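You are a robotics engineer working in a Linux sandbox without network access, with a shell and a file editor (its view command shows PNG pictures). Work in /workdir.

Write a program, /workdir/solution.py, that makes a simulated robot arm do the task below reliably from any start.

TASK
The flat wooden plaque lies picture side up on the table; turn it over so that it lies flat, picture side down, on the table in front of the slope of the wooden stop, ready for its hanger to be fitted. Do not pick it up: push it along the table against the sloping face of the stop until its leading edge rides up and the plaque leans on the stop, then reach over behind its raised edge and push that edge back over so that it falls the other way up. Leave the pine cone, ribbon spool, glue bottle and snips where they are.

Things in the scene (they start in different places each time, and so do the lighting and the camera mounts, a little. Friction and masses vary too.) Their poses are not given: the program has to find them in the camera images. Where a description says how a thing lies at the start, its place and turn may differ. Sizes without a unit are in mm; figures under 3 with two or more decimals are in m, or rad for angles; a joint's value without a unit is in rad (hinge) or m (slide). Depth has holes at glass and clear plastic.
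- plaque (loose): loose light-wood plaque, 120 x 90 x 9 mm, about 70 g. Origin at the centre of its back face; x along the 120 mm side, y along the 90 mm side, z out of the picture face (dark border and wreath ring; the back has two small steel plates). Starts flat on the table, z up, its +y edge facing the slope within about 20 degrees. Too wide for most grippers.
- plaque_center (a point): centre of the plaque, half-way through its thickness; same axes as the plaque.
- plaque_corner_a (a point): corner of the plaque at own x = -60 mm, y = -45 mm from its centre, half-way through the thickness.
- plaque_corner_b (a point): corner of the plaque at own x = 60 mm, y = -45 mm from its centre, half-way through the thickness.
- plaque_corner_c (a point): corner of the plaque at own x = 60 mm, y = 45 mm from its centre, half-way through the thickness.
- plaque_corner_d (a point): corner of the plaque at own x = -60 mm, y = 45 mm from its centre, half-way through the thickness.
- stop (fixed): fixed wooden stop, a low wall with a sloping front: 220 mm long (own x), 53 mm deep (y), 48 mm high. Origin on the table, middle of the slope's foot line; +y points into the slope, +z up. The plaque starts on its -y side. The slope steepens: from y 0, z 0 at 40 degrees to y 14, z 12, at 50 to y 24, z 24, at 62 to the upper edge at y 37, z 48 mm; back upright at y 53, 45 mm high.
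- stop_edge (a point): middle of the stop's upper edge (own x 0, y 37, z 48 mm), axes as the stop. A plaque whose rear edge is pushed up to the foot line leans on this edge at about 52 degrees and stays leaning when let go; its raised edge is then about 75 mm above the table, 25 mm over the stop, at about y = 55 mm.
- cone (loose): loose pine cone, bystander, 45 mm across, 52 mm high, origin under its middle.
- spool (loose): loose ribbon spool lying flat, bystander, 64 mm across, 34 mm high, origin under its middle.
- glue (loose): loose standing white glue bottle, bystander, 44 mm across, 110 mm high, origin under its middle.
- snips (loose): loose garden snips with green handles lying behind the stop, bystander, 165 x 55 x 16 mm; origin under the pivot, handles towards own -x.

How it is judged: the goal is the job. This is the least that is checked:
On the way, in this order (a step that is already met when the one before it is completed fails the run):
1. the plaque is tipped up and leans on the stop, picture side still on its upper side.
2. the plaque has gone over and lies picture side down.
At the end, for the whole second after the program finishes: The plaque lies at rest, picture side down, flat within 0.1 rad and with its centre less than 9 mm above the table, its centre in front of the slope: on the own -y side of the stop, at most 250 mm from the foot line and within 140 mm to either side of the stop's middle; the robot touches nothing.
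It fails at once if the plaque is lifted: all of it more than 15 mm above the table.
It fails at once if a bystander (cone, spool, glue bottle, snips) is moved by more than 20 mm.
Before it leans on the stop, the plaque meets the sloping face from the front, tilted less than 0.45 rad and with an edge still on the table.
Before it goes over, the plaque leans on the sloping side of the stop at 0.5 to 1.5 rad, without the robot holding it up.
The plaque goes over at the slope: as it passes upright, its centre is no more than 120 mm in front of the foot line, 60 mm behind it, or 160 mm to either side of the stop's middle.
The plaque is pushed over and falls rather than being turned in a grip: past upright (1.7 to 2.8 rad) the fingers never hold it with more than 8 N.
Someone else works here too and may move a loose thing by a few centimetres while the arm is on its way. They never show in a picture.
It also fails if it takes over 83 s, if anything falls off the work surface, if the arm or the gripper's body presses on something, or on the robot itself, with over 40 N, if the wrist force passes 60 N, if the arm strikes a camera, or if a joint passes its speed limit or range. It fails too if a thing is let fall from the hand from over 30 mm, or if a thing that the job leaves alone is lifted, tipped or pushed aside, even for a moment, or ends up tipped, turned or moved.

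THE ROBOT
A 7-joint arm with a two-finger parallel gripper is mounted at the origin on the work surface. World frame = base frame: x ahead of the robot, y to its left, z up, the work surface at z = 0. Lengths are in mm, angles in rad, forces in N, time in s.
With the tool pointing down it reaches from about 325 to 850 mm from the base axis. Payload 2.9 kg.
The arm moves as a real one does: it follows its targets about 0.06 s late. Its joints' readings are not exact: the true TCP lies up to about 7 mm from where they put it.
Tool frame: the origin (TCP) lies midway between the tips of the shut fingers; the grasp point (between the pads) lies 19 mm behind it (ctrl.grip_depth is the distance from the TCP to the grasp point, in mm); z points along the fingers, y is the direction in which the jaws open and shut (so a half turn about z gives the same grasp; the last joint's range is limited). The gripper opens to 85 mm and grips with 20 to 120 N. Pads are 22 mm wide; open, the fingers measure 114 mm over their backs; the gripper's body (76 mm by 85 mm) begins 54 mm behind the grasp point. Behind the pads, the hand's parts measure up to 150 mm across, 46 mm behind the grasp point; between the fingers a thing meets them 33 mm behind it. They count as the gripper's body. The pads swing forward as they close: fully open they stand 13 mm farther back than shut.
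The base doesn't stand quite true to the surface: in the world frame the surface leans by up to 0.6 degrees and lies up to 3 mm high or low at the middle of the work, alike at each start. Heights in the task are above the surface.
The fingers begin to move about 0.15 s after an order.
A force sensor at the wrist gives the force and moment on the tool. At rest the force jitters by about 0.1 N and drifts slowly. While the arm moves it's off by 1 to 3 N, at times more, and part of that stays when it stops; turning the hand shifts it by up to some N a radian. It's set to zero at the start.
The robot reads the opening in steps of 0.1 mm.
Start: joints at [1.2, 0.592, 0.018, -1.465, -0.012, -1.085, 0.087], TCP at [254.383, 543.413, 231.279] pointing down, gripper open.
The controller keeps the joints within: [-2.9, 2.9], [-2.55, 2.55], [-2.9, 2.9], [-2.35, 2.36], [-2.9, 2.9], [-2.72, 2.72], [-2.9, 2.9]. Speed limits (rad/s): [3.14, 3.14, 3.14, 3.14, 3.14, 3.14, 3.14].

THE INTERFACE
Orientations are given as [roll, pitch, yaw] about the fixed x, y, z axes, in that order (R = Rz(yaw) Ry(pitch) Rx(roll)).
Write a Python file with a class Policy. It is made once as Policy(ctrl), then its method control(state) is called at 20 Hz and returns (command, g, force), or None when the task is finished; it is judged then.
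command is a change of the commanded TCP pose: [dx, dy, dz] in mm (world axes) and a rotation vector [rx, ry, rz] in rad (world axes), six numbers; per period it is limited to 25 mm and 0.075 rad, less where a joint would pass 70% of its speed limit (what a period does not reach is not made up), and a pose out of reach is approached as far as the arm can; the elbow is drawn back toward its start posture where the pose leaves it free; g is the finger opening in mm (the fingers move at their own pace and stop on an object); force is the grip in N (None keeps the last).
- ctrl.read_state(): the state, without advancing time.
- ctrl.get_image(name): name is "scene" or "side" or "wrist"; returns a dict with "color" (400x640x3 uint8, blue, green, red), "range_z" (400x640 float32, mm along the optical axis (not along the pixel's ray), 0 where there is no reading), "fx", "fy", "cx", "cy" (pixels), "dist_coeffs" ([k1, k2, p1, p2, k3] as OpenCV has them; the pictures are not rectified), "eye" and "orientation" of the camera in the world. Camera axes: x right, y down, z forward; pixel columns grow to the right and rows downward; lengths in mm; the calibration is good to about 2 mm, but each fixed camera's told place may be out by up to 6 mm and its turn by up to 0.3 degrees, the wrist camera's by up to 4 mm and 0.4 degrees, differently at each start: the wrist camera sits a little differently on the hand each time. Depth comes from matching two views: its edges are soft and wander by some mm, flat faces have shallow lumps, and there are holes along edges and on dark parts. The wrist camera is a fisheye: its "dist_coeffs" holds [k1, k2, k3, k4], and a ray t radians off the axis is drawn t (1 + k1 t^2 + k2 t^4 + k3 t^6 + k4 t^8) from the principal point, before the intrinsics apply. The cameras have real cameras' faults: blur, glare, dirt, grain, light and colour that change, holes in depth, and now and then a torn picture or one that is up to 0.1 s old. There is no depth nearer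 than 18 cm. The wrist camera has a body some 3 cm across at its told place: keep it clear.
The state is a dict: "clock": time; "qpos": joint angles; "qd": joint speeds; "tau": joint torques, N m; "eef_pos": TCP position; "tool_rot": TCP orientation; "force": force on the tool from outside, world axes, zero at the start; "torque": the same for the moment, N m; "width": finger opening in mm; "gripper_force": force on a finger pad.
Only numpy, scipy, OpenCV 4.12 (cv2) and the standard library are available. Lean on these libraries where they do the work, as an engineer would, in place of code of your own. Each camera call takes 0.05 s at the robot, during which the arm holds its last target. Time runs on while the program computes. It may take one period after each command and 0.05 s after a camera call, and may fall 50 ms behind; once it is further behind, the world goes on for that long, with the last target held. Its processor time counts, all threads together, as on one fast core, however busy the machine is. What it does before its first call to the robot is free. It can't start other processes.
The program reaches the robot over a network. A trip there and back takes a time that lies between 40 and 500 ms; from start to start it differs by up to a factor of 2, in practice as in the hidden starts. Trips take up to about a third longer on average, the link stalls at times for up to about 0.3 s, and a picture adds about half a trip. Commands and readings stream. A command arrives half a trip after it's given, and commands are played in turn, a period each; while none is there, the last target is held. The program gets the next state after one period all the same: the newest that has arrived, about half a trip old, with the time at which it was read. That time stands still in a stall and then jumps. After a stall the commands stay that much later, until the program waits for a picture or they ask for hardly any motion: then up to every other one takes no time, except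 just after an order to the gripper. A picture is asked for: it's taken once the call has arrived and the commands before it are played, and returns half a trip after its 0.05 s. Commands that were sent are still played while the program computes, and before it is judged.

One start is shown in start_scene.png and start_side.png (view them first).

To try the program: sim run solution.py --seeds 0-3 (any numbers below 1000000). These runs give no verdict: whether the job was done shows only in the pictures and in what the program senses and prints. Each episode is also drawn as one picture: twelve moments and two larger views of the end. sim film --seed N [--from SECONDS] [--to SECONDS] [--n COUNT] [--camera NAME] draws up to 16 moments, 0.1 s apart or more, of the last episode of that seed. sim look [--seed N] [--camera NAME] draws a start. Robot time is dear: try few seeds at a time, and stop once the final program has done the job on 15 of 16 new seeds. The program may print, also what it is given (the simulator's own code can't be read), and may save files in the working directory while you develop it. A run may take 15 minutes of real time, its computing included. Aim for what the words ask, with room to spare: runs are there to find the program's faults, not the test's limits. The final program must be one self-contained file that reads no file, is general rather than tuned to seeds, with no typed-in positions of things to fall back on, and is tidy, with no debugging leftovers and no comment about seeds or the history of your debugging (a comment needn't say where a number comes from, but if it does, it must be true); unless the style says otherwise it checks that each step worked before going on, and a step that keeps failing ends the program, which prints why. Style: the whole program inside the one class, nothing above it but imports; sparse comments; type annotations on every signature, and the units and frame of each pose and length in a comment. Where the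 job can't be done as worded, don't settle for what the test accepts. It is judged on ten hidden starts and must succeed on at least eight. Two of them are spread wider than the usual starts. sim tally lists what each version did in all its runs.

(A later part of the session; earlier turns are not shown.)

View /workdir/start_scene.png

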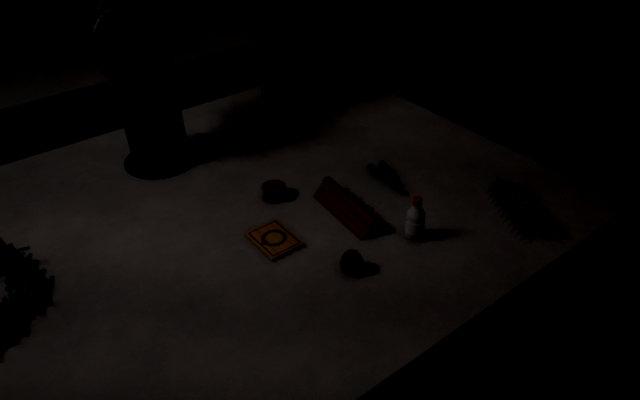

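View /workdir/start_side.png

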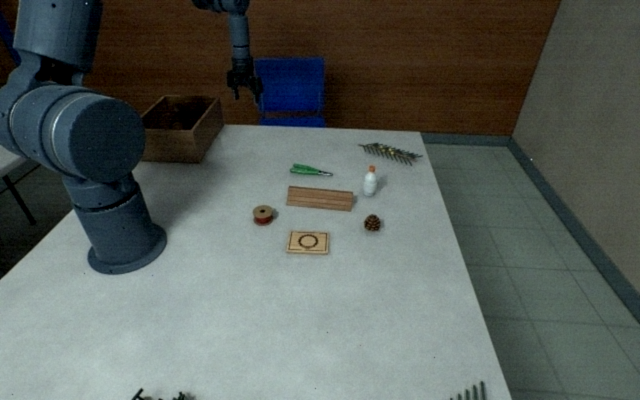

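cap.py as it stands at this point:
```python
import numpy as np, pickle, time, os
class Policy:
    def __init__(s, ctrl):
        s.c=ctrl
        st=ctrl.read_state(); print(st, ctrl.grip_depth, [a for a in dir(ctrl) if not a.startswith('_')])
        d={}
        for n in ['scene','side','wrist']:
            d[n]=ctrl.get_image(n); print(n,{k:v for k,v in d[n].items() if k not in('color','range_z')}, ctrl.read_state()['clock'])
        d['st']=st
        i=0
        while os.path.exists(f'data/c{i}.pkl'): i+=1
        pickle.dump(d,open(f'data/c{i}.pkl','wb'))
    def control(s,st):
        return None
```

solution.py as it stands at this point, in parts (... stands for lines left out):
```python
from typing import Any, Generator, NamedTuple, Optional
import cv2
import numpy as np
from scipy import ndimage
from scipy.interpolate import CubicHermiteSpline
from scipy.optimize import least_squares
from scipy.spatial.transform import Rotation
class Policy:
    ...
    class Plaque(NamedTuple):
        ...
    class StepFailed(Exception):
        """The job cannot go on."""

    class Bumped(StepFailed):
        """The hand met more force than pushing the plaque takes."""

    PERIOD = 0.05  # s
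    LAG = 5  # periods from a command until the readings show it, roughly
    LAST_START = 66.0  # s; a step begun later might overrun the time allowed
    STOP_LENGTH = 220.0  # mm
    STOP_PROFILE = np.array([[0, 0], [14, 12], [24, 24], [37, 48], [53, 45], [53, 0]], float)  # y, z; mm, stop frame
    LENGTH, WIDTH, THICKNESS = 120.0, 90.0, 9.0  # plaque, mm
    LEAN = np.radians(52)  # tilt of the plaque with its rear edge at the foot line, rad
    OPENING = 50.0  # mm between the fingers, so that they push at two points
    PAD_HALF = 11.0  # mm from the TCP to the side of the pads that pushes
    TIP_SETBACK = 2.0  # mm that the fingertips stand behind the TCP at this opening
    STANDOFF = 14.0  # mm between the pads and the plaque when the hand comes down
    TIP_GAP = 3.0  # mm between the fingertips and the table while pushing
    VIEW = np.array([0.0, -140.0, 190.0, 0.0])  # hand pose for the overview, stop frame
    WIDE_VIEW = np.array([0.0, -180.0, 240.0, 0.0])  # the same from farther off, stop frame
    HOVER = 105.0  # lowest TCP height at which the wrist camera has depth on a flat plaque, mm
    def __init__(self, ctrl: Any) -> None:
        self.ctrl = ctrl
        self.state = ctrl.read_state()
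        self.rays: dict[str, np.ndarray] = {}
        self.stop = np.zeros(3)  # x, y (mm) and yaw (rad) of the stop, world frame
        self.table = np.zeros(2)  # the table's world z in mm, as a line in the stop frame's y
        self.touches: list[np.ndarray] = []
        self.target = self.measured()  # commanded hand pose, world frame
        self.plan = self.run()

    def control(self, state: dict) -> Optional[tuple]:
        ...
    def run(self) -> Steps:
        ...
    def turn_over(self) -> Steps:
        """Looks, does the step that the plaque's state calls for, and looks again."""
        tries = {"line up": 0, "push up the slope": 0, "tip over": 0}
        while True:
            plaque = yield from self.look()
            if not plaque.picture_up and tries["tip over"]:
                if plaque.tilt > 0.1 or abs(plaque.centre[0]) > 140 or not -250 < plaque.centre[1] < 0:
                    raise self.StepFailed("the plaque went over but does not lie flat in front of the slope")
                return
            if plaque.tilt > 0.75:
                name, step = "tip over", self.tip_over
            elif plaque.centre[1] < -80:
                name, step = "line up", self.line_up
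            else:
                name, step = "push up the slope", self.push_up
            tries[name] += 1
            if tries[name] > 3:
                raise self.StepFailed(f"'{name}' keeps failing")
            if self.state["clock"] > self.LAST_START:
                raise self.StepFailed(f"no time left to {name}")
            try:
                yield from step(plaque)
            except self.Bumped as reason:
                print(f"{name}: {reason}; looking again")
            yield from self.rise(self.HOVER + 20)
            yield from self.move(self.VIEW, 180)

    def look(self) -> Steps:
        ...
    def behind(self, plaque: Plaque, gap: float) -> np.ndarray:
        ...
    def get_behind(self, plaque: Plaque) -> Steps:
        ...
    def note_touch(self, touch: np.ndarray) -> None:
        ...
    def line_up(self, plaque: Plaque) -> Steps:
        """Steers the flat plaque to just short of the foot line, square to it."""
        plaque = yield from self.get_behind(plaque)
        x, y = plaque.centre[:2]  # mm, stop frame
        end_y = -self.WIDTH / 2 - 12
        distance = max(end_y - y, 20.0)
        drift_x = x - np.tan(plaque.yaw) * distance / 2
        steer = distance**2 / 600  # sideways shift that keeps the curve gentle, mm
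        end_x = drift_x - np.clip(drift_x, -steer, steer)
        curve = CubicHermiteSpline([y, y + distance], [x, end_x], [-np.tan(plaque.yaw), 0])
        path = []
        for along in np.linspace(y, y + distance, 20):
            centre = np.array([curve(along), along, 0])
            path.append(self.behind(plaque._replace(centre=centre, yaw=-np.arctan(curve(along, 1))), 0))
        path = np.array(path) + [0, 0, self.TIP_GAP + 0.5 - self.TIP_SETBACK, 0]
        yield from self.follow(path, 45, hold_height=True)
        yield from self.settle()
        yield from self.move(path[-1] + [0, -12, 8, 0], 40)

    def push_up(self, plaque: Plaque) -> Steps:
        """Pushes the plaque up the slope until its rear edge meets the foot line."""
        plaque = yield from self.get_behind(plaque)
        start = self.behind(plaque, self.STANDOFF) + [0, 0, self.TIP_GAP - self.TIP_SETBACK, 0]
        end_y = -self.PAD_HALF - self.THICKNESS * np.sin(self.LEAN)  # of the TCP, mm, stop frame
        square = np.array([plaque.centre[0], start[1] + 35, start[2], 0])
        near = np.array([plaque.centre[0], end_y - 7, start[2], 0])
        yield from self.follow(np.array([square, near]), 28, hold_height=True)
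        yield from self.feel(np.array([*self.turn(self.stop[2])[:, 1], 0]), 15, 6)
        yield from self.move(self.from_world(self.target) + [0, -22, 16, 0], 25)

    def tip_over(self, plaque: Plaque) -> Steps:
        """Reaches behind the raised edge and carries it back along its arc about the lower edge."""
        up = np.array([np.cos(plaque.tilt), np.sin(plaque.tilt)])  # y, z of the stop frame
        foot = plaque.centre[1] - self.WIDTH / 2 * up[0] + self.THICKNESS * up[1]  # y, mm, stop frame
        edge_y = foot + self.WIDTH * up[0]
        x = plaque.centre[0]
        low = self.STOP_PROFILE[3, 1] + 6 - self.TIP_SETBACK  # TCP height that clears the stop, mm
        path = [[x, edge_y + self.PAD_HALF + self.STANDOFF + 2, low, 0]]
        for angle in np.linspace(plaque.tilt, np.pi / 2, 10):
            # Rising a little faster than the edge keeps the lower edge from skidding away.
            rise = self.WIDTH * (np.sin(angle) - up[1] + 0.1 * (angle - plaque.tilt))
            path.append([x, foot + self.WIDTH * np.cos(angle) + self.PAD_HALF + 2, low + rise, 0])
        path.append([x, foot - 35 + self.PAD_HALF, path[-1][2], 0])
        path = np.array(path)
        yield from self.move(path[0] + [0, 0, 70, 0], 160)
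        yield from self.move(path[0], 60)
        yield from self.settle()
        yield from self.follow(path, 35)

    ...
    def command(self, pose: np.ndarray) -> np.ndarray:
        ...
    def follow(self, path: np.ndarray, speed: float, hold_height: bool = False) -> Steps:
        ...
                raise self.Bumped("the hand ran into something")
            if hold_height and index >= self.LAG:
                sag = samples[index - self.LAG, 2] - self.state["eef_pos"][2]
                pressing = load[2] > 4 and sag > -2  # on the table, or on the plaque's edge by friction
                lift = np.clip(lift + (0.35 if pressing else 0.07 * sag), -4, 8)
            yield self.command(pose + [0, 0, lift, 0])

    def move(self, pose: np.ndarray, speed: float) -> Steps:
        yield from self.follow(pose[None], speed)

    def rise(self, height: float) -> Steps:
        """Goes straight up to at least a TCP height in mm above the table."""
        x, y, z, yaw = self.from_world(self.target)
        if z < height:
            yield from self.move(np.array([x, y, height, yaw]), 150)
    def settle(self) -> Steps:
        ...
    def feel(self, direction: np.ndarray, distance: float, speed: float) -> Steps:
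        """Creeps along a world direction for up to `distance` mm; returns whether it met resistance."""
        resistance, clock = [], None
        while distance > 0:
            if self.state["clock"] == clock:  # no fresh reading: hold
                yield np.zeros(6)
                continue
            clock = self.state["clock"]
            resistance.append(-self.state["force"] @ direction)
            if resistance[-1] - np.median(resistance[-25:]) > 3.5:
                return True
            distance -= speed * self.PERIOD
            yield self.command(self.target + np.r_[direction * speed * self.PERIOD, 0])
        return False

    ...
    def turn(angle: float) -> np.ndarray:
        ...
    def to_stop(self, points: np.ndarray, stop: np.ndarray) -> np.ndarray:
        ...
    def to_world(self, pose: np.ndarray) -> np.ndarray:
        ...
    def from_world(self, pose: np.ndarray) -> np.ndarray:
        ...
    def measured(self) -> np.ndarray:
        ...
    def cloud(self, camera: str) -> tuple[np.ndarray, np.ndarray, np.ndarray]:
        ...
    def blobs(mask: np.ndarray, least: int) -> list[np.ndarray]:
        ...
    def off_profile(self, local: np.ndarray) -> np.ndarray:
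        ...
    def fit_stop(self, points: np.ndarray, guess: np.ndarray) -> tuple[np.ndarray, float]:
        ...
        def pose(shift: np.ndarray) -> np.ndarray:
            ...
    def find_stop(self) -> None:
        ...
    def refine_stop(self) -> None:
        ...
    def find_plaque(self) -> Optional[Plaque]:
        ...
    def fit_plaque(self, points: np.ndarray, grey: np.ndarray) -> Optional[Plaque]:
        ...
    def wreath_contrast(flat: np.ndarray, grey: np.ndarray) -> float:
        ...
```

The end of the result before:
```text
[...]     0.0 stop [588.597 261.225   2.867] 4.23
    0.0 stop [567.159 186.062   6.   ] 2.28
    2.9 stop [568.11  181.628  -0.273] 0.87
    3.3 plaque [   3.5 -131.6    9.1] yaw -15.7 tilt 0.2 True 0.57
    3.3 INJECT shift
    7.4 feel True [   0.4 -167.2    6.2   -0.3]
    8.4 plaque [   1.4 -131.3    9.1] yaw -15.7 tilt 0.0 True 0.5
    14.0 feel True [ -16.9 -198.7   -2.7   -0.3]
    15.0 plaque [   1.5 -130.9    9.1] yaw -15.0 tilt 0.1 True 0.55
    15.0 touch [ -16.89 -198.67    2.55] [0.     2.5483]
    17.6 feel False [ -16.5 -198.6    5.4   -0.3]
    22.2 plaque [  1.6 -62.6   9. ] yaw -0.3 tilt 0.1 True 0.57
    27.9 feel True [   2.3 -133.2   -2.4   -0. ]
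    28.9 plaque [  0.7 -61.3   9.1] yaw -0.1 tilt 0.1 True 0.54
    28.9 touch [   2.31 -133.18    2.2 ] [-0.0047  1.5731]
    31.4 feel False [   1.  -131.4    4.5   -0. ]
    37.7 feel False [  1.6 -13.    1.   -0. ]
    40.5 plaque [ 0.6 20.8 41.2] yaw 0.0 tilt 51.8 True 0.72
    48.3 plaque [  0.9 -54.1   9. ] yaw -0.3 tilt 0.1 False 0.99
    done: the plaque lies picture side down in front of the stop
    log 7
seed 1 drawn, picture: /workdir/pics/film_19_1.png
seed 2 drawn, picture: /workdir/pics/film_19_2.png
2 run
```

```bash
cd /workdir; python3 - <<'E'
s=open('solution.py').read()
def rep(a,b):
    global s
    assert s.count(a)==1,a
    s=s.replace(a,b)
a=s.index('            if not plaque.picture_up and');b=s.index("            tries[name] += 1")
s=s[:a]+'''            if plaque.tilt > 0.75:
                name, step, seconds = "tip over", self.tip_over, 10
            elif tries["tip over"] and not plaque.picture_up:
                if plaque.tilt > 0.1 or abs(plaque.centre[0]) > 140 or not -250 < plaque.centre[1] < 0:
                    raise self.StepFailed("the plaque went over but does not lie flat in front of the slope")
                return
            elif plaque.centre[1] < -80:
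                name, step, seconds = "line up", self.line_up, 15
            else:
                name, step, seconds = "push up the slope", self.push_up, 19
'''+s[b:]
rep('self.state["clock"] > self.LAST_START','self.state["clock"] + seconds > self.TIME_LIMIT')
rep("    LAST_START = 66.0  # s; a step begun later might overrun the time allowed","    TIME_LIMIT = 83.0  # s")
rep("        self.touches: list[np.ndarray] = []\n","        self.touches: list[np.ndarray] = []  # on the table: stop x, stop y, world z, mm\n")
rep("        self.rays: dict[str, np.ndarray] = {}\n","        self.rays: dict[str, np.ndarray] = {}  # per camera and pixel, camera frame, scaled to z = 1\n")
rep("        edge_y = foot + self.WIDTH * up[0]\n        x = plaque.centre[0]\n","        x, edge_y = plaque.centre[0], foot + self.WIDTH * up[0]  # the raised edge, mm, stop frame\n")
rep("        end_y = -self.WIDTH / 2 - 12\n","        end_y = -self.WIDTH / 2 - 12  # of the plaque's centre, mm, stop frame\n")
rep("        path = [[x, edge_y + self.PAD_HALF + self.STANDOFF + 2, low, 0]]\n","        path = [[x, edge_y + self.PAD_HALF + self.STANDOFF + 2, low, 0]]  # hand poses, stop frame\n")
rep("        path = []\n","        path = []  # hand poses, stop frame\n")
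rep("        square = np.array(","        # Hand poses, stop frame: square to the stop, then just short of the end; the rest is done by feel.\n        square = np.array(")
rep("    def move(self, pose: np.ndarray, speed: float) -> Steps:\n",'    def move(self, pose: np.ndarray, speed: float) -> Steps:\n        """Goes straight to a hand pose (stop frame) at a mean speed in mm/s."""\n')
rep("for up to `distance` mm; returns","for up to `distance` mm at `speed` mm/s; returns")
open('solution.py','w').write(s)
E
cat solution.py; sim run solution.py --seeds 100-107
```

```text
from typing import Any, Generator, NamedTuple, Optional

import cv2
import numpy as np
from scipy import ndimage
from scipy.interpolate import CubicHermiteSpline
from scipy.optimize import least_squares
from scipy.spatial.transform import Rotation


class Policy:
    """Turns the plaque over: pushes it up the stop, then tips it back from behind.

    Lengths are in mm, angles in rad, forces in N, times in s.
    World frame: the robot's base. Stop frame: origin in the middle of the slope's foot line,
    x along it, y into the slope, z up from the table.
    A hand pose is [x, y, z, yaw] of the TCP with the tool pointing down; at yaw 0 the jaws open
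    along the frame's x and the wrist camera is on the +y side.
    """

    Steps = Generator[np.ndarray, None, Any]  # yields one six-number command per period

    class Plaque(NamedTuple):
        centre: np.ndarray  # middle of the upper face, mm, stop frame
        yaw: float  # of the long edge from the stop's x, rad
        tilt: float  # rad from flat
        picture_up: bool

    class StepFailed(Exception):
        """The job cannot go on."""

    class Bumped(StepFailed):
        """The hand met more force than pushing the plaque takes."""

    PERIOD = 0.05  # s
    LAG = 5  # periods from a command until the readings show it, roughly
    TIME_LIMIT = 83.0  # s
    STOP_LENGTH = 220.0  # mm
    STOP_PROFILE = np.array([[0, 0], [14, 12], [24, 24], [37, 48], [53, 45], [53, 0]], float)  # y, z; mm, stop frame
    LENGTH, WIDTH, THICKNESS = 120.0, 90.0, 9.0  # plaque, mm
    LEAN = np.radians(52)  # tilt of the plaque with its rear edge at the foot line, rad
    OPENING = 50.0  # mm between the fingers, so that they push at two points
    PAD_HALF = 11.0  # mm from the TCP to the side of the pads that pushes
    TIP_SETBACK = 2.0  # mm that the fingertips stand behind the TCP at this opening
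    STANDOFF = 14.0  # mm between the pads and the plaque when the hand comes down
    TIP_GAP = 3.0  # mm between the fingertips and the table while pushing
    VIEW = np.array([0.0, -140.0, 190.0, 0.0])  # hand pose for the overview, stop frame
    WIDE_VIEW = np.array([0.0, -180.0, 240.0, 0.0])  # the same from farther off, stop frame
    HOVER = 105.0  # lowest TCP height at which the wrist camera has depth on a flat plaque, mm

    def __init__(self, ctrl: Any) -> None:
        self.ctrl = ctrl
        self.state = ctrl.read_state()
        self.rays: dict[str, np.ndarray] = {}  # per camera and pixel, camera frame, scaled to z = 1
        self.stop = np.zeros(3)  # x, y (mm) and yaw (rad) of the stop, world frame
        self.table = np.zeros(2)  # the table's world z in mm, as a line in the stop frame's y
        self.touches: list[np.ndarray] = []  # on the table: stop x, stop y, world z, mm
        self.target = self.measured()  # commanded hand pose, world frame
        self.plan = self.run()

    def control(self, state: dict) -> Optional[tuple]:
        self.state = state
        command = next(self.plan, None)
        return None if command is None else (command, self.OPENING, None)

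    # ---- the job

    def run(self) -> Steps:
        try:
            self.find_stop()
            yield from self.move(self.WIDE_VIEW, 250)
            yield from self.settle()
            self.target = self.measured()
            self.refine_stop()
            yield from self.turn_over()
            print("done: the plaque lies picture side down in front of the stop")
        except self.StepFailed as reason:
            print(f"giving up: {reason}")
            yield from self.rise(self.VIEW[2])

    def turn_over(self) -> Steps:
        """Looks, does the step that the plaque's state calls for, and looks again."""
        tries = {"line up": 0, "push up the slope": 0, "tip over": 0}
        while True:
            plaque = yield from self.look()
            if plaque.tilt > 0.75:
                name, step, seconds = "tip over", self.tip_over, 10
            elif tries["tip over"] and not plaque.picture_up:
                if plaque.tilt > 0.1 or abs(plaque.centre[0]) > 140 or not -250 < plaque.centre[1] < 0:
                    raise self.StepFailed("the plaque went over but does not lie flat in front of the slope")
                return
            elif plaque.centre[1] < -80:
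                name, step, seconds = "line up", self.line_up, 15
            else:
                name, step, seconds = "push up the slope", self.push_up, 19
            tries[name] += 1
            if tries[name] > 3:
                raise self.StepFailed(f"'{name}' keeps failing")
            if self.state["clock"] + seconds > self.TIME_LIMIT:
                raise self.StepFailed(f"no time left to {name}")
            try:
                yield from step(plaque)
            except self.Bumped as reason:
                print(f"{name}: {reason}; looking again")
            yield from self.rise(self.HOVER + 20)
            yield from self.move(self.VIEW, 180)

    def look(self) -> Steps:
        """Returns the plaque as seen from where the hand is or, failing that, from farther off."""
        yield from self.settle()
        plaque = self.find_plaque()
        if plaque is None:
            yield from self.move(self.WIDE_VIEW, 180)
            yield from self.settle()
            plaque = self.find_plaque()
        if plaque is None:
            raise self.StepFailed("cannot find the plaque")
        return plaque

    def behind(self, plaque: Plaque, gap: float) -> np.ndarray:
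        """Hand pose (stop frame, on the table) with the pads `gap` mm behind the plaque's rear edge."""
        back = self.WIDTH / 2 * np.cos(plaque.tilt) + self.PAD_HALF + gap
        return np.array([*(plaque.centre[:2] - self.turn(plaque.yaw) @ [0, back]), 0.0, plaque.yaw])

    def get_behind(self, plaque: Plaque) -> Steps:
        """Brings the fingertips to just above the table behind the plaque; returns the plaque as last seen."""
        down = np.array([0, 0, -1.0])
        slow_from = 16.0  # TCP height below which the fingers could land on the plaque, mm
        for _ in range(3):
            hover = self.HOVER + self.WIDTH * np.sin(plaque.tilt)
            pose = self.behind(plaque, self.STANDOFF)
            yield from self.move(pose + [0, 0, hover, 0], 180)
            yield from self.move(pose + [0, 0, slow_from, 0], 110)
            yield from self.settle()
            touched = yield from self.feel(down, slow_from + 12, 5)
            touch = self.to_stop(self.state["eef_pos"], self.stop) + [0, 0, self.TIP_SETBACK]
            yield from self.rise(hover)
            before, plaque = plaque, (yield from self.look())
            moved = np.linalg.norm(plaque.centre - before.centre) > 7 or abs(plaque.yaw - before.yaw) > 0.1
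            if moved or not touched:
                continue
            self.note_touch(touch)
            pose = self.behind(plaque, self.STANDOFF)
            yield from self.move(pose + [0, 0, slow_from, 0], 110)
            yield from self.settle()
            # The hand sags as it sets off sideways, so it stops 2 mm above the pushing height.
            if not (yield from self.feel(down, slow_from + self.TIP_SETBACK - self.TIP_GAP - 2, 12)):
                return plaque
            yield from self.rise(hover)
            plaque = yield from self.look()
        raise self.StepFailed("cannot set the fingers down behind the plaque")

    def note_touch(self, touch: np.ndarray) -> None:
        """Fits the table's height and its slope towards the stop to the touches [stop x, stop y, world z], mm."""
        self.touches.append(touch)
        _, along, height = (np.array(self.touches) - touch).T
        slope = np.clip(along @ height / (along @ along + 25**2), -0.015, 0.015)
        self.table = np.array([slope, touch[2] - slope * touch[1]])

    def line_up(self, plaque: Plaque) -> Steps:
        """Steers the flat plaque to just short of the foot line, square to it."""
        plaque = yield from self.get_behind(plaque)
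        x, y = plaque.centre[:2]  # mm, stop frame
        end_y = -self.WIDTH / 2 - 12  # of the plaque's centre, mm, stop frame
        distance = max(end_y - y, 20.0)
        drift_x = x - np.tan(plaque.yaw) * distance / 2
        steer = distance**2 / 600  # sideways shift that keeps the curve gentle, mm
        end_x = drift_x - np.clip(drift_x, -steer, steer)
        curve = CubicHermiteSpline([y, y + distance], [x, end_x], [-np.tan(plaque.yaw), 0])
        path = []  # hand poses, stop frame
        for along in np.linspace(y, y + distance, 20):
            centre = np.array([curve(along), along, 0])
            path.append(self.behind(plaque._replace(centre=centre, yaw=-np.arctan(curve(along, 1))), 0))
        path = np.array(path) + [0, 0, self.TIP_GAP + 0.5 - self.TIP_SETBACK, 0]
        yield from self.follow(path, 45, hold_height=True)
        yield from self.settle()
        yield from self.move(path[-1] + [0, -12, 8, 0], 40)

    def push_up(self, plaque: Plaque) -> Steps:
        """Pushes the plaque up the slope until its rear edge meets the foot line."""
        plaque = yield from self.get_behind(plaque)
        start = self.behind(plaque, self.STANDOFF) + [0, 0, self.TIP_GAP - self.TIP_SETBACK, 0]
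        end_y = -self.PAD_HALF - self.THICKNESS * np.sin(self.LEAN)  # of the TCP, mm, stop frame
        # Hand poses, stop frame: square to the stop, then just short of the end; the rest is done by feel.
        square = np.array([plaque.centre[0], start[1] + 35, start[2], 0])
        near = np.array([plaque.centre[0], end_y - 7, start[2], 0])
        yield from self.follow(np.array([square, near]), 28, hold_height=True)
        yield from self.feel(np.array([*self.turn(self.stop[2])[:, 1], 0]), 15, 6)
        yield from self.move(self.from_world(self.target) + [0, -22, 16, 0], 25)

    def tip_over(self, plaque: Plaque) -> Steps:
        """Reaches behind the raised edge and carries it back along its arc about the lower edge."""
        up = np.array([np.cos(plaque.tilt), np.sin(plaque.tilt)])  # y, z of the stop frame
        foot = plaque.centre[1] - self.WIDTH / 2 * up[0] + self.THICKNESS * up[1]  # y, mm, stop frame
        x, edge_y = plaque.centre[0], foot + self.WIDTH * up[0]  # the raised edge, mm, stop frame
        low = self.STOP_PROFILE[3, 1] + 6 - self.TIP_SETBACK  # TCP height that clears the stop, mm
        path = [[x, edge_y + self.PAD_HALF + self.STANDOFF + 2, low, 0]]  # hand poses, stop frame
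        for angle in np.linspace(plaque.tilt, np.pi / 2, 10):
            # Rising a little faster than the edge keeps the lower edge from skidding away.
            rise = self.WIDTH * (np.sin(angle) - up[1] + 0.1 * (angle - plaque.tilt))
            path.append([x, foot + self.WIDTH * np.cos(angle) + self.PAD_HALF + 2, low + rise, 0])
        path.append([x, foot - 35 + self.PAD_HALF, path[-1][2], 0])
        path = np.array(path)
        yield from self.move(path[0] + [0, 0, 70, 0], 160)
        yield from self.move(path[0], 60)
        yield from self.settle()
        yield from self.follow(path, 35)

    # ---- motion

    def command(self, pose: np.ndarray) -> np.ndarray:
        """The command that takes the target to a hand pose in the world frame."""
        change, self.target = pose - self.target, pose
        return np.array([*change[:3], 0.0, 0.0, change[3]])

    def follow(self, path: np.ndarray, speed: float, hold_height: bool = False) -> Steps:
        """Runs from the present target through hand poses (stop frame) at a mean speed in mm/s.
        With `hold_height` the readings are used to keep the TCP at the path's height."""
        poses = np.array([self.target] + [self.to_world(pose) for pose in path])
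        poses[:, 3] = np.unwrap(poses[:, 3])
        legs = np.diff(poses, axis=0)
        times = np.r_[0, np.cumsum(np.maximum(np.linalg.norm(legs[:, :3], axis=1) / speed, np.abs(legs[:, 3]) / 0.7))]
        count = max(int(times[-1] / self.PERIOD), 8)
        shares = np.arange(1, count + 1) / count
        samples = np.array([np.interp(times[-1] * shares**2 * (3 - 2 * shares), times, axis) for axis in poses.T]).T
        force, lift = self.state["force"], 0.0
        for index, pose in enumerate(samples):
            load = self.state["force"] - force
            if path[-1, 2] < self.HOVER and np.linalg.norm(load) > 25:
                raise self.Bumped("the hand ran into something")
            if hold_height and index >= self.LAG:
                sag = samples[index - self.LAG, 2] - self.state["eef_pos"][2]
                pressing = load[2] > 4 and sag > -2  # on the table, or on the plaque's edge by friction
                lift = np.clip(lift + (0.35 if pressing else 0.07 * sag), -4, 8)
            yield self.command(pose + [0, 0, lift, 0])

    def move(self, pose: np.ndarray, speed: float) -> Steps:
        """Goes straight to a hand pose (stop frame) at a mean speed in mm/s."""
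        yield from self.follow(pose[None], speed)

    def rise(self, height: float) -> Steps:
        """Goes straight up to at least a TCP height in mm above the table."""
        x, y, z, yaw = self.from_world(self.target)
        if z < height:
            yield from self.move(np.array([x, y, height, yaw]), 150)

    def settle(self) -> Steps:
        """Waits until the readings show the arm at rest at its target."""
        still = 0
        for _ in range(30):
            yield np.zeros(6)
            there = np.linalg.norm(self.measured()[:3] - self.target[:3]) < 6
            still = still + 1 if there and np.abs(self.state["qd"]).max() < 0.05 else 0
            if still == 4:
                return

    def feel(self, direction: np.ndarray, distance: float, speed: float) -> Steps:
        """Creeps along a world direction for up to `distance` mm at `speed` mm/s; returns whether it met resistance."""
        resistance, clock = [], None
        while distance > 0:
            if self.state["clock"] == clock:  # no fresh reading: hold
                yield np.zeros(6)
                continue
            clock = self.state["clock"]
            resistance.append(-self.state["force"] @ direction)
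            if resistance[-1] - np.median(resistance[-25:]) > 3.5:
                return True
            distance -= speed * self.PERIOD
            yield self.command(self.target + np.r_[direction * speed * self.PERIOD, 0])
        return False

    # ---- frames

    @staticmethod
    def turn(angle: float) -> np.ndarray:
        return np.array([[np.cos(angle), -np.sin(angle)], [np.sin(angle), np.cos(angle)]])

    def to_stop(self, points: np.ndarray, stop: np.ndarray) -> np.ndarray:
        """Points [world x, world y, height] in the frame of a stop at world [x, y, yaw], mm."""
        local = points.copy()
        local[..., :2] = (points[..., :2] - stop[:2]) @ self.turn(stop[2])
        return local

    def to_world(self, pose: np.ndarray) -> np.ndarray:
        """Hand pose, from the stop frame to the world frame."""
        xy = self.stop[:2] + self.turn(self.stop[2]) @ pose[:2]
        return np.array([*xy, pose[2] + np.polyval(self.table, pose[1]), pose[3] + self.stop[2]])

    def from_world(self, pose: np.ndarray) -> np.ndarray:
        """Hand pose, from the world frame to the stop frame."""
        x, y, z = self.to_stop(pose[:3], self.stop)
        return np.array([x, y, z - np.polyval(self.table, y), pose[3] - self.stop[2]])

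    def measured(self) -> np.ndarray:
        """Hand pose as the joints read it, world frame."""
        return np.array([*self.state["eef_pos"], self.state["tool_rot"][2] - np.pi / 2])

    # ---- perception

    def cloud(self, camera: str) -> tuple[np.ndarray, np.ndarray, np.ndarray]:
        """Takes a picture. Returns per pixel [world x, world y, height above the table] in mm (NaN without
        depth), the table as world z = [x, y, 1] @ plane, and the grey picture."""
        image = self.ctrl.get_image(camera)
        depth = image["range_z"]
        if camera not in self.rays:
            matrix = np.array([[image["fx"], 0, image["cx"]], [0, image["fy"], image["cy"]], [0, 0, 1]])
            pixels = np.indices(depth.shape, dtype=np.float32)[::-1].reshape(2, -1).T.reshape(-1, 1, 2).copy()
            undistort = cv2.fisheye.undistortPoints if camera == "wrist" else cv2.undistortPoints
            flat = undistort(pixels, matrix, np.asarray(image["dist_coeffs"], float))
            self.rays[camera] = np.dstack([flat.reshape(*depth.shape, 2), np.ones_like(depth)])
        rotation = Rotation.from_euler("xyz", image["orientation"]).as_matrix()
        points = (self.rays[camera] * np.where(depth > 0, depth, np.nan)[..., None]) @ rotation.T + image["eye"]
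        sample = points[::3, ::3].reshape(-1, 3)
        middle, radius = (image["eye"][:2], 350) if camera == "wrist" else (np.zeros(2), 950)  # mm, world frame
        sample = sample[(np.hypot(*(sample[:, :2] - middle).T) < radius) & (np.abs(sample[:, 2]) < 30)]
        design = np.c_[sample[:, :2], np.ones(len(sample))]
        plane = np.array([0.0, 0.0, np.median(sample[:, 2]) if len(sample) else 0.0])
        for tolerance in (10, 6, 4, 3):
            keep = np.abs(design @ plane - sample[:, 2]) < tolerance
            plane = np.linalg.lstsq(design[keep], sample[keep, 2], rcond=None)[0]
        points[..., 2] -= points[..., :2] @ plane[:2] + plane[2]
        return points, plane, cv2.cvtColor(image["color"], cv2.COLOR_BGR2GRAY)

    @staticmethod
    def blobs(mask: np.ndarray, least: int) -> list[np.ndarray]:
        """Masks of the connected regions with at least `least` pixels."""
        labels, _ = ndimage.label(mask)
        return [labels == index for index in np.flatnonzero(np.bincount(labels.ravel()) >= least) if index]

    def off_profile(self, local: np.ndarray) -> np.ndarray:
        """Distance in mm from points (stop frame) to the outline of the stop's cross-section."""
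        sides = np.diff(self.STOP_PROFILE, axis=0)
        offsets = local[:, None, 1:] - self.STOP_PROFILE[:-1]
        shares = np.clip((offsets * sides).sum(-1) / (sides**2).sum(-1), 0, 1)
        return np.linalg.norm(offsets - shares[..., None] * sides, axis=-1).min(1)

    def fit_stop(self, points: np.ndarray, guess: np.ndarray) -> tuple[np.ndarray, float]:
        """Fits the stop to points on it. Returns its world [x, y, yaw] and the median misfit in mm."""
        points = points[:: 1 + len(points) // 800]

        def pose(shift: np.ndarray) -> np.ndarray:
            return np.r_[guess[:2] + self.turn(guess[2])[:, 1] * shift[0], guess[2] + shift[1] / 100]

        fit = least_squares(lambda shift: self.off_profile(self.to_stop(points, pose(shift))), [0.0, 0.0],
                            loss="soft_l1", f_scale=1.5, xtol=1e-3, ftol=1e-4)
        stop = pose(fit.x)
        stop[:2] += self.turn(stop[2])[:, 0] * np.percentile(self.to_stop(points, stop)[:, 0], [2, 98]).mean()
        return stop, float(np.median(fit.fun))

    def find_stop(self) -> None:
        """Finds the stop with a fixed camera: the long low thing whose cross-section fits."""
        for camera in ("side", "scene") * 2:
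            points, _, _ = self.cloud(camera)
            reachable = np.hypot(points[..., 0], points[..., 1]) < 950
            fits = []
            for blob in self.blobs(reachable & (points[..., 2] > 14), 250):
                found = points[blob]
                middle = found.mean(0)
                axis = np.linalg.eigh(np.cov(found[:, :2].T))[1][:, 1]
                length = np.ptp(np.percentile((found - middle)[:, :2] @ axis, [1, 99]))
                if abs(length - self.STOP_LENGTH) > 35 or not 35 < np.percentile(found[:, 2], 95) < 58:
                    continue
                for yaw in np.arctan2(axis[1], axis[0]) + np.array([0, np.pi]):
                    fits.append(self.fit_stop(found, np.r_[middle[:2] - self.turn(yaw) @ [0, 28], yaw]))
            stop, misfit = min(fits, key=lambda fit: fit[1], default=(None, np.inf))
            if misfit < 3.2:
                self.stop = np.r_[stop[:2], (stop[2] + np.pi) % (2 * np.pi) - np.pi]
                return
        raise self.StepFailed("cannot find the stop")

    def refine_stop(self) -> None:
        """Measures the stop and the table's height from close by with the wrist camera."""
        for _ in range(3):
            points, plane, _ = self.cloud("wrist")
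            x, y, z = np.moveaxis(self.to_stop(points, self.stop), -1, 0)
            near = (np.abs(x) < self.STOP_LENGTH / 2 + 25) & (y > -20) & (y < 75) & (z > 12) & (z < 55)
            blobs = self.blobs(near, 400)
            if blobs:
                stop, misfit = self.fit_stop(points[max(blobs, key=np.count_nonzero)], self.stop)
                if misfit < 1.8:
                    self.stop = stop
                    self.table = np.array([0.0, np.r_[self.to_world(self.VIEW)[:2], 1] @ plane])
                    return
        raise self.StepFailed("the wrist camera does not confirm the stop")

    def find_plaque(self) -> Optional[Plaque]:
        """Finds the plaque, flat or leaning, with the wrist camera."""
        for _ in range(3):
            points, _, grey = self.cloud("wrist")
            local = self.to_stop(points, self.stop)
            x, y, z = np.moveaxis(local, -1, 0)
            raised = (np.abs(x) < 250) & (y > -420) & (y < 75) & (z > self.THICKNESS / 2) & (z < 100)
            over_stop = raised & (np.abs(x) < self.STOP_LENGTH / 2 + 8)
            raised[over_stop] = self.off_profile(local[over_stop]) > self.THICKNESS / 2
            for blob in self.blobs(raised, 500):
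                plaque = self.fit_plaque(local[blob], grey[blob])
                if plaque is not None:
                    return plaque
        return None

    def fit_plaque(self, points: np.ndarray, grey: np.ndarray) -> Optional[Plaque]:
        """The plaque, if these points (mm, stop frame) are mostly a flat rectangle of its size."""
        keep = np.ones(len(points), bool)
        for tolerance in (8, 5, 3, 2.5):
            middle = points[keep].mean(0)
            normal = np.linalg.eigh(np.cov(points[keep].T))[1][:, 0]
            keep = np.abs((points - middle) @ normal) < tolerance
            if keep.mean() < 0.5:
                return None
        normal *= np.sign(normal[2])
        axes = Rotation.align_vectors([normal], [[0, 0, 1]])[0].as_matrix()[:, :2]
        flat = (points[keep] - middle) @ axes
        centre, size, degrees = cv2.minAreaRect(flat.astype(np.float32))
        if abs(max(size) - self.LENGTH) > 12 or abs(min(size) - self.WIDTH) > 12:
            return None
        long_edge = axes @ self.turn(np.radians(degrees))[:, np.argmax(size)]
        yaw = float(np.arctan(long_edge[1] / long_edge[0]))
        picture_up = self.wreath_contrast(flat - centre, grey[keep]) < 0.85
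        return self.Plaque(middle + axes @ centre, yaw, float(np.arccos(normal[2])), picture_up)

    @staticmethod
    def wreath_contrast(flat: np.ndarray, grey: np.ndarray) -> float:
        """Brightness where the wreath would be over that just inside it; `flat` is in mm from the face's middle.
        Compared sector by sector, so that the edge of a shadow does not pass for the wreath."""
        radius = np.linalg.norm(flat, axis=1)
        sector = np.floor(np.arctan2(flat[:, 1], flat[:, 0]) / (np.pi / 4))
        ratios = []
        for index in range(-4, 4):
            ring = grey[(sector == index) & (radius > 24) & (radius < 32)]
            inside = grey[(sector == index) & (radius > 8) & (radius < 20)]
            if len(ring) and len(inside):
                ratios.append(np.percentile(ring, 25) / max(np.median(inside), 1))
        return float(np.median(ratios))
seed 100: ran (46.65 s)
  peaks (forces smoothed over 0.04 s; joint_speed as a share of its limit): {'wrist_N': 23.21, 'joint_speed': 0.29}
  printed:
    done: the plaque lies picture side down in front of the stop
seed 101: ran (45.11 s)
  peaks (forces smoothed over 0.04 s; joint_speed as a share of its limit): {'wrist_N': 16.81, 'joint_speed': 0.33}
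  printed:
    done: the plaque lies picture side down in front of the stop
seed 102: ran (45.08 s)
  peaks (forces smoothed over 0.04 s; joint_speed as a share of its limit): {'wrist_N': 21.61, 'joint_speed': 0.34}
  printed:
    done: the plaque lies picture side down in front of the stop
seed 103: ran (47.64 s)
  peaks (forces smoothed over 0.04 s; joint_speed as a share of its limit): {'wrist_N': 20.98, 'joint_speed': 0.4}
  printed:
    done: the plaque lies picture side down in front of the stop
seed 104: ran (44.28 s)
  peaks (forces smoothed over 0.04 s; joint_speed as a share of its limit): {'wrist_N': 21.28, 'joint_speed': 0.28}
  printed:
    done: the plaque lies picture side down in front of the stop
seed 105: ran (45.53 s)
  peaks (forces smoothed over 0.04 s; joint_speed as a share of its limit): {'wrist_N': 16.24, 'joint_speed': 0.32}
  printed:
    done: the plaque lies picture side down in front of the stop
seed 106: ran (46.53 s)
  peaks (forces smoothed over 0.04 s; joint_speed as a share of its limit): {'wrist_N': 10.16, 'joint_speed': 0.32}
  printed:
    done: the plaque lies picture side down in front of the stop
seed 107: ran (44.82 s)
  peaks (forces smoothed over 0.04 s; joint_speed as a share of its limit): {'wrist_N': 14.15, 'joint_speed': 0.36}
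  printed:
    done: the plaque lies picture side down in front of the stop
seed 100 drawn, picture: /workdir/pics/film_27_100.png
seed 101 drawn, picture: /workdir/pics/film_27_101.png
seed 102 drawn, picture: /workdir/pics/film_27_102.png
seed 103 drawn, picture: /workdir/pics/film_27_103.png
seed 104 drawn, picture: /workdir/pics/film_27_104.png
seed 105 drawn, picture: /workdir/pics/film_27_105.png
seed 106 drawn, picture: /workdir/pics/film_27_106.png
seed 107 drawn, picture: /workdir/pics/film_27_107.png
8 run
```

```bash
cd /workdir; sim run cap.py --seeds 200-229 >/dev/null; cat > off.py <<'E'
import pickle,numpy as np,glob,time
np.set_printoptions(suppress=True)
from solution import Policy
class C:
    def __init__(s,d): s.d=d
    def read_state(s): return s.d['st']
    def get_image(s,n): return s.d[s.force]
class P(Policy):
    def fit_stop(s,p,g):
        r=super().fit_stop(p,g);s.m.add(round(r[1],1));return r
for i in range(len(glob.glob('data/c*.pkl'))):
    d=pickle.load(open(f'data/c{i}.pkl','rb'));o=[i]
    for cam in('side','scene'):
        c=C(d);c.force=cam;p=P(c);p.m=set()
        try:p.find_stop();o+=[cam,p.stop.round(2)]
        except Exception as e:o+=[cam,'FAIL']
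        o.append(sorted(p.m))
    print(*o)
E
python3 off.py; python3 -c "
import cv2,numpy as np
ims=[cv2.imread(f'pics/film_27_{s}.png') for s in range(100,108)]
t=[np.hstack([cv2.resize(i[:225,:300],(450,338)),cv2.resize(i[675:,600:],(450,338))]) for i in ims]
cv2.imwrite('a.png',np.vstack([np.hstack(t[k:k+2]) for k in range(0,8,2)]))"
```

View /workdir/a.png

```text
0 side [502.54 156.66   0.06] [2.5, 4.4] scene [496.84 157.29   0.04] [2.4, 4.4, 6.9, 7.3]
1 side [582.33 141.89  -0.35] [1.9, 3.9] scene [580.52 142.57  -0.35] [1.9, 3.8]
2 side [566.86 185.13  -0.3 ] [2.3, 4.0] scene [567.71 185.52  -0.27] [2.0, 3.5]
3 side [554.11 133.38   0.34] [2.1, 4.0] scene [553.1  130.42   0.34] [2.2, 4.4, 4.7, 4.9]
4 side [563.69 152.51  -0.15] [1.7, 4.3] scene [560.57 150.98  -0.14] [1.9, 3.5]
5 side [571.88 237.59  -0.3 ] [2.5, 4.3, 4.4, 4.8] scene [563.08 241.82  -0.29] [2.1, 3.5]
6 side [519.8  152.77   0.06] [2.2, 4.4] scene [518.65 152.14   0.05] [2.3, 4.2]
7 side [561.34 180.79  -0.18] [2.6, 4.4] scene [556.33 178.34  -0.22] [2.9, 4.5, 5.0, 5.7]
8 side [508.5  226.43   0.13] [2.8, 5.3] scene [499.63 223.79   0.12] [2.3, 4.2, 4.5, 5.0]
9 side [611.11  47.58  -0.24] [1.8, 4.2] scene [603.92  38.19  -0.28] [2.3, 4.3]
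10 side [603.46 118.52  -0.18] [2.1, 4.1] scene [599.93 118.69  -0.21] [2.1, 2.7, 4.9, 5.5]
11 side [564.33 196.89  -0.19] [2.6, 4.6] scene [559.88 197.9   -0.19] [2.1, 3.9, 4.7]
12 side [595.71 184.44   0.04] [2.2, 4.2] scene [599.69 179.4    0.04] [2.4, 3.8, 6.2, 7.1]
13 side [573.49 159.6   -0.12] [2.3, 4.4] scene FAIL []
14 side [643.37 262.15   0.08] [2.3, 4.4] scene [638.55 261.25   0.09] [2.4, 4.8, 6.4, 6.8]
15 side [605.1  28.2   0.1] [1.9, 4.2] scene [591.66  20.84   0.11] [1.9, 4.1]
16 side [615.67 260.4    0.02] [3.0, 4.9] scene [609.51 262.     0.03] [2.3, 4.4]
17 side [628.96 168.02  -0.34] [2.3, 4.1] scene [616.88 169.35  -0.34] [1.8, 3.5, 5.2, 6.3]
18 side [603.2   11.19   0.21] [1.7, 3.7] scene [589.63  14.48   0.2 ] [2.4, 3.6]
19 side [611.35 177.51  -0.05] [2.2, 4.0] scene [620.55 180.55  -0.09] [2.1, 3.9, 4.8, 5.6]
20 side [612.25 193.73   0.29] [2.1, 4.8] scene [614.56 189.3    0.27] [2.6, 4.8, 5.0]
21 side [582.82  42.06   0.25] [2.0, 4.4] scene [586.58  44.83   0.26] [2.5, 4.5]
22 side [497.45  35.37   0.06] [2.1, 4.3] scene [499.13  31.25   0.09] [2.0, 4.1]
23 side [527.77 138.25   0.08] [2.1, 4.6] scene [529.85 141.44   0.13] [2.3, 3.9, 5.2, 6.0]
24 side [597.2  106.06   0.1 ] [2.2, 3.6] scene [603.82 118.37   0.13] [2.1, 4.4, 8.0, 9.1]
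25 side [465.56 167.23   0.33] [2.5, 4.4] scene [460.71 166.54   0.33] [2.5, 4.2]
26 side [502.46  49.54   0.11] [1.9, 4.2] scene FAIL []
27 side [538.5   58.61   0.29] [1.9, 4.5] scene [541.5  66.2   0.3] [2.0, 4.2]
28 side [483.92 110.89   0.26] [2.4, 4.3] scene [506.24 122.54   0.26] [2.3, 4.0, 5.9, 6.5]
29 side [554.57 210.37  -0.12] [1.9, 3.7] scene [569.25 202.8   -0.11] [2.1, 4.1, 5.5, 5.7]
30 side [574.24 110.12  -0.28] [2.1, 4.7] scene [569.76 107.33  -0.27] [1.9, 3.5, 4.8, 5.0]
31 side [593.82 155.89   0.24] [2.3, 4.3] scene [600.63 162.51   0.21] [2.6, 4.6]
32 side [604.28  71.11  -0.1 ] [2.1, 3.9] scene [600.4   72.69  -0.11] [2.3, 3.8, 5.9, 6.2]
33 side [561.6  154.01  -0.19] [1.9, 4.3] scene [555.57 157.17  -0.2 ] [2.3, 4.1]
34 side [522.5  187.48  -0.16] [2.8, 4.8] scene FAIL [6.8, 6.9]
35 side [605.22 156.72  -0.15] [2.3, 4.3] scene [622.66 152.92  -0.15] [2.1, 3.9, 4.9, 5.4]
```

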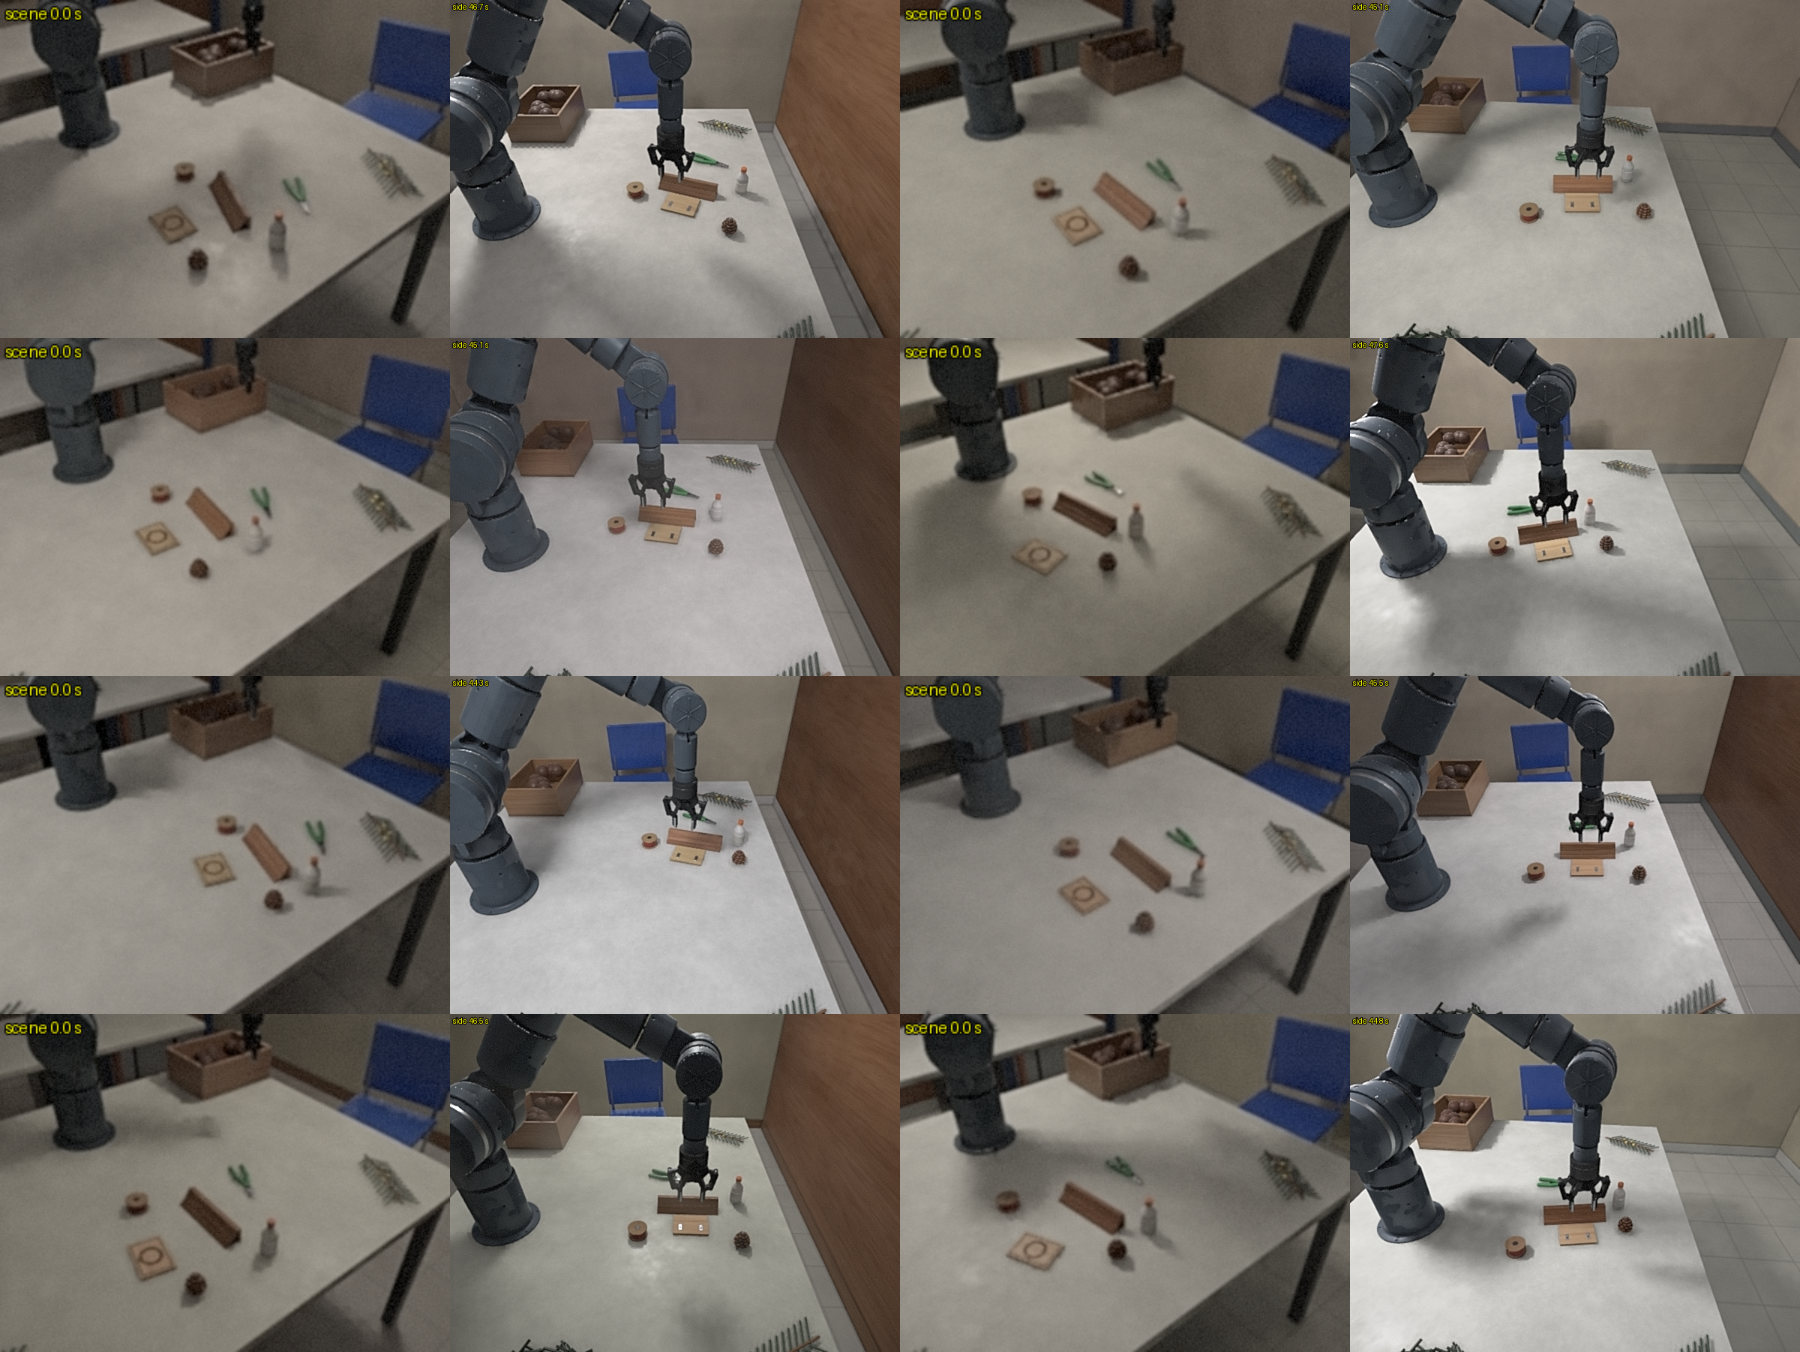

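```bash
cd /workdir; python3 - <<'E'
s=open('solution.py').read()
def rep(a,b):
    global s
    assert s.count(a)==1,a
    s=s.replace(a,b)
rep('for camera in ("side", "scene") * 2:','for camera, tolerance in (("side", 3.2), ("scene", 3.2), ("side", 3.9), ("scene", 3.9)):  # mm')
rep("misfit < 3.2:","misfit < tolerance:")
rep("# lowest TCP height at which the wrist camera has depth on a flat plaque, mm","# TCP height over the table from which the wrist camera still has depth on a flat plaque, mm")
rep("# the same from farther off, stop frame","# hand pose for a look from farther off, stop frame")
open('solution.py','w').write(s)
E
sim run solution.py --seeds 300-307 | grep -v "drawn\|printed"
```

```bash
cd /workdir; sim run solution.py --seeds 308-315 | grep -v "drawn\|printed"; sim tally; python3 -c "
import cv2,numpy as np,glob
for k,n in((300,'a'),(308,'b')):
  ims=[cv2.imread(glob.glob(f'pics/film_*_{s}.png')[0]) for s in range(k,k+8)]
  t=[np.hstack([cv2.resize(i[:225,:300],(450,338)),cv2.resize(i[450:675,900:],(450,338))]) for i in ims]
  cv2.imwrite(n+'.png',np.vstack([np.hstack(t[k:k+2]) for k in range(0,8,2)]))"
```

```text
seed 300: ran (43.58 s)
  peaks (forces smoothed over 0.04 s; joint_speed as a share of its limit): {'wrist_N': 16.59, 'joint_speed': 0.31}
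    done: the plaque lies picture side down in front of the stop
seed 301: ran (44.82 s)
  peaks (forces smoothed over 0.04 s; joint_speed as a share of its limit): {'wrist_N': 11.75, 'joint_speed': 0.36}
    done: the plaque lies picture side down in front of the stop
seed 302: ran (47.72 s)
  peaks (forces smoothed over 0.04 s; joint_speed as a share of its limit): {'wrist_N': 29.83, 'joint_speed': 0.33}
    line up: the hand ran into something; looking again
    done: the plaque lies picture side down in front of the stop
seed 303: ran (43.13 s)
  peaks (forces smoothed over 0.04 s; joint_speed as a share of its limit): {'wrist_N': 30.18, 'joint_speed': 0.33}
    line up: the hand ran into something; looking again
    done: the plaque lies picture side down in front of the stop
seed 304: ran (42.9 s)
  peaks (forces smoothed over 0.04 s; joint_speed as a share of its limit): {'wrist_N': 23.57, 'joint_speed': 0.37}
    done: the plaque lies picture side down in front of the stop
seed 305: ran (46.01 s)
  peaks (forces smoothed over 0.04 s; joint_speed as a share of its limit): {'wrist_N': 16.01, 'joint_speed': 0.34}
    done: the plaque lies picture side down in front of the stop
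seed 306: ran (45.43 s)
  peaks (forces smoothed over 0.04 s; joint_speed as a share of its limit): {'wrist_N': 12.62, 'joint_speed': 0.37}
    done: the plaque lies picture side down in front of the stop
seed 307: ran (45.95 s)
  peaks (forces smoothed over 0.04 s; joint_speed as a share of its limit): {'wrist_N': 19.78, 'joint_speed': 0.36}
    done: the plaque lies picture side down in front of the stop
8 run
```

```text
seed 308: ran (45.57 s)
  peaks (forces smoothed over 0.04 s; joint_speed as a share of its limit): {'wrist_N': 17.18, 'joint_speed': 0.33}
    done: the plaque lies picture side down in front of the stop
seed 309: ran (57.21 s)
  peaks (forces smoothed over 0.04 s; joint_speed as a share of its limit): {'wrist_N': 23.0, 'joint_speed': 0.34}
    push up the slope: the hand ran into something; looking again
    done: the plaque lies picture side down in front of the stop
seed 310: ran (44.51 s)
  peaks (forces smoothed over 0.04 s; joint_speed as a share of its limit): {'wrist_N': 28.96, 'joint_speed': 0.35}
    line up: the hand ran into something; looking again
    done: the plaque lies picture side down in front of the stop
seed 311: ran (43.71 s)
  peaks (forces smoothed over 0.04 s; joint_speed as a share of its limit): {'wrist_N': 11.23, 'joint_speed': 0.34}
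    done: the plaque lies picture side down in front of the stop
seed 312: ran (46.99 s)
  peaks (forces smoothed over 0.04 s; joint_speed as a share of its limit): {'wrist_N': 17.38, 'joint_speed': 0.31}
    done: the plaque lies picture side down in front of the stop
seed 313: ran (43.73 s)
  peaks (forces smoothed over 0.04 s; joint_speed as a share of its limit): {'wrist_N': 18.5, 'joint_speed': 0.33}
    done: the plaque lies picture side down in front of the stop
seed 314: ran (45.86 s)
  peaks (forces smoothed over 0.04 s; joint_speed as a share of its limit): {'wrist_N': 14.35, 'joint_speed': 0.33}
    done: the plaque lies picture side down in front of the stop
seed 315: ran (44.59 s)
  peaks (forces smoothed over 0.04 s; joint_speed as a share of its limit): {'wrist_N': 12.77, 'joint_speed': 0.37}
    done: the plaque lies picture side down in front of the stop
8 run
version 1, cap.py: 36 runs, on seeds 0-5,200-229; peak wrist force 0 N, highest fall 0 mm, largest shift of a thing to be left alone 0 mm
version 2, t.py: 2 runs, on seeds 1-2; peak wrist force 17 N, highest fall 0 mm, largest shift of a thing to be left alone 0 mm
version 3, t.py: 2 runs, on seeds 0-1; peak wrist force 44 N, highest fall 0 mm, largest shift of a thing to be left alone 0 mm
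version 4, t.py: 1 runs, on seeds 1; peak wrist force 44 N, highest fall 0 mm, largest shift of a thing to be left alone 0 mm
version 5, t.py: 2 runs, on seeds 0-1; peak wrist force 26 N, highest fall 12 mm, largest shift of a thing to be left alone 0 mm
version 6, t.py: 4 runs, on seeds 1-4; peak wrist force 22 N, highest fall 14 mm, largest shift of a thing to be left alone 0 mm
version 7, t.py: 2 runs, on seeds 1-2; peak wrist force 18 N, highest fall 12 mm, largest shift of a thing to be left alone 0 mm
version 8, solution.py: 8 runs, on seeds 100-107; peak wrist force 23 N, highest fall 20 mm, largest shift of a thing to be left alone 0 mm
version 9, solution.py as it stands: 16 runs, on seeds 300-315; peak wrist force 30 N, highest fall 20 mm, largest shift of a thing to be left alone 0 mm
```

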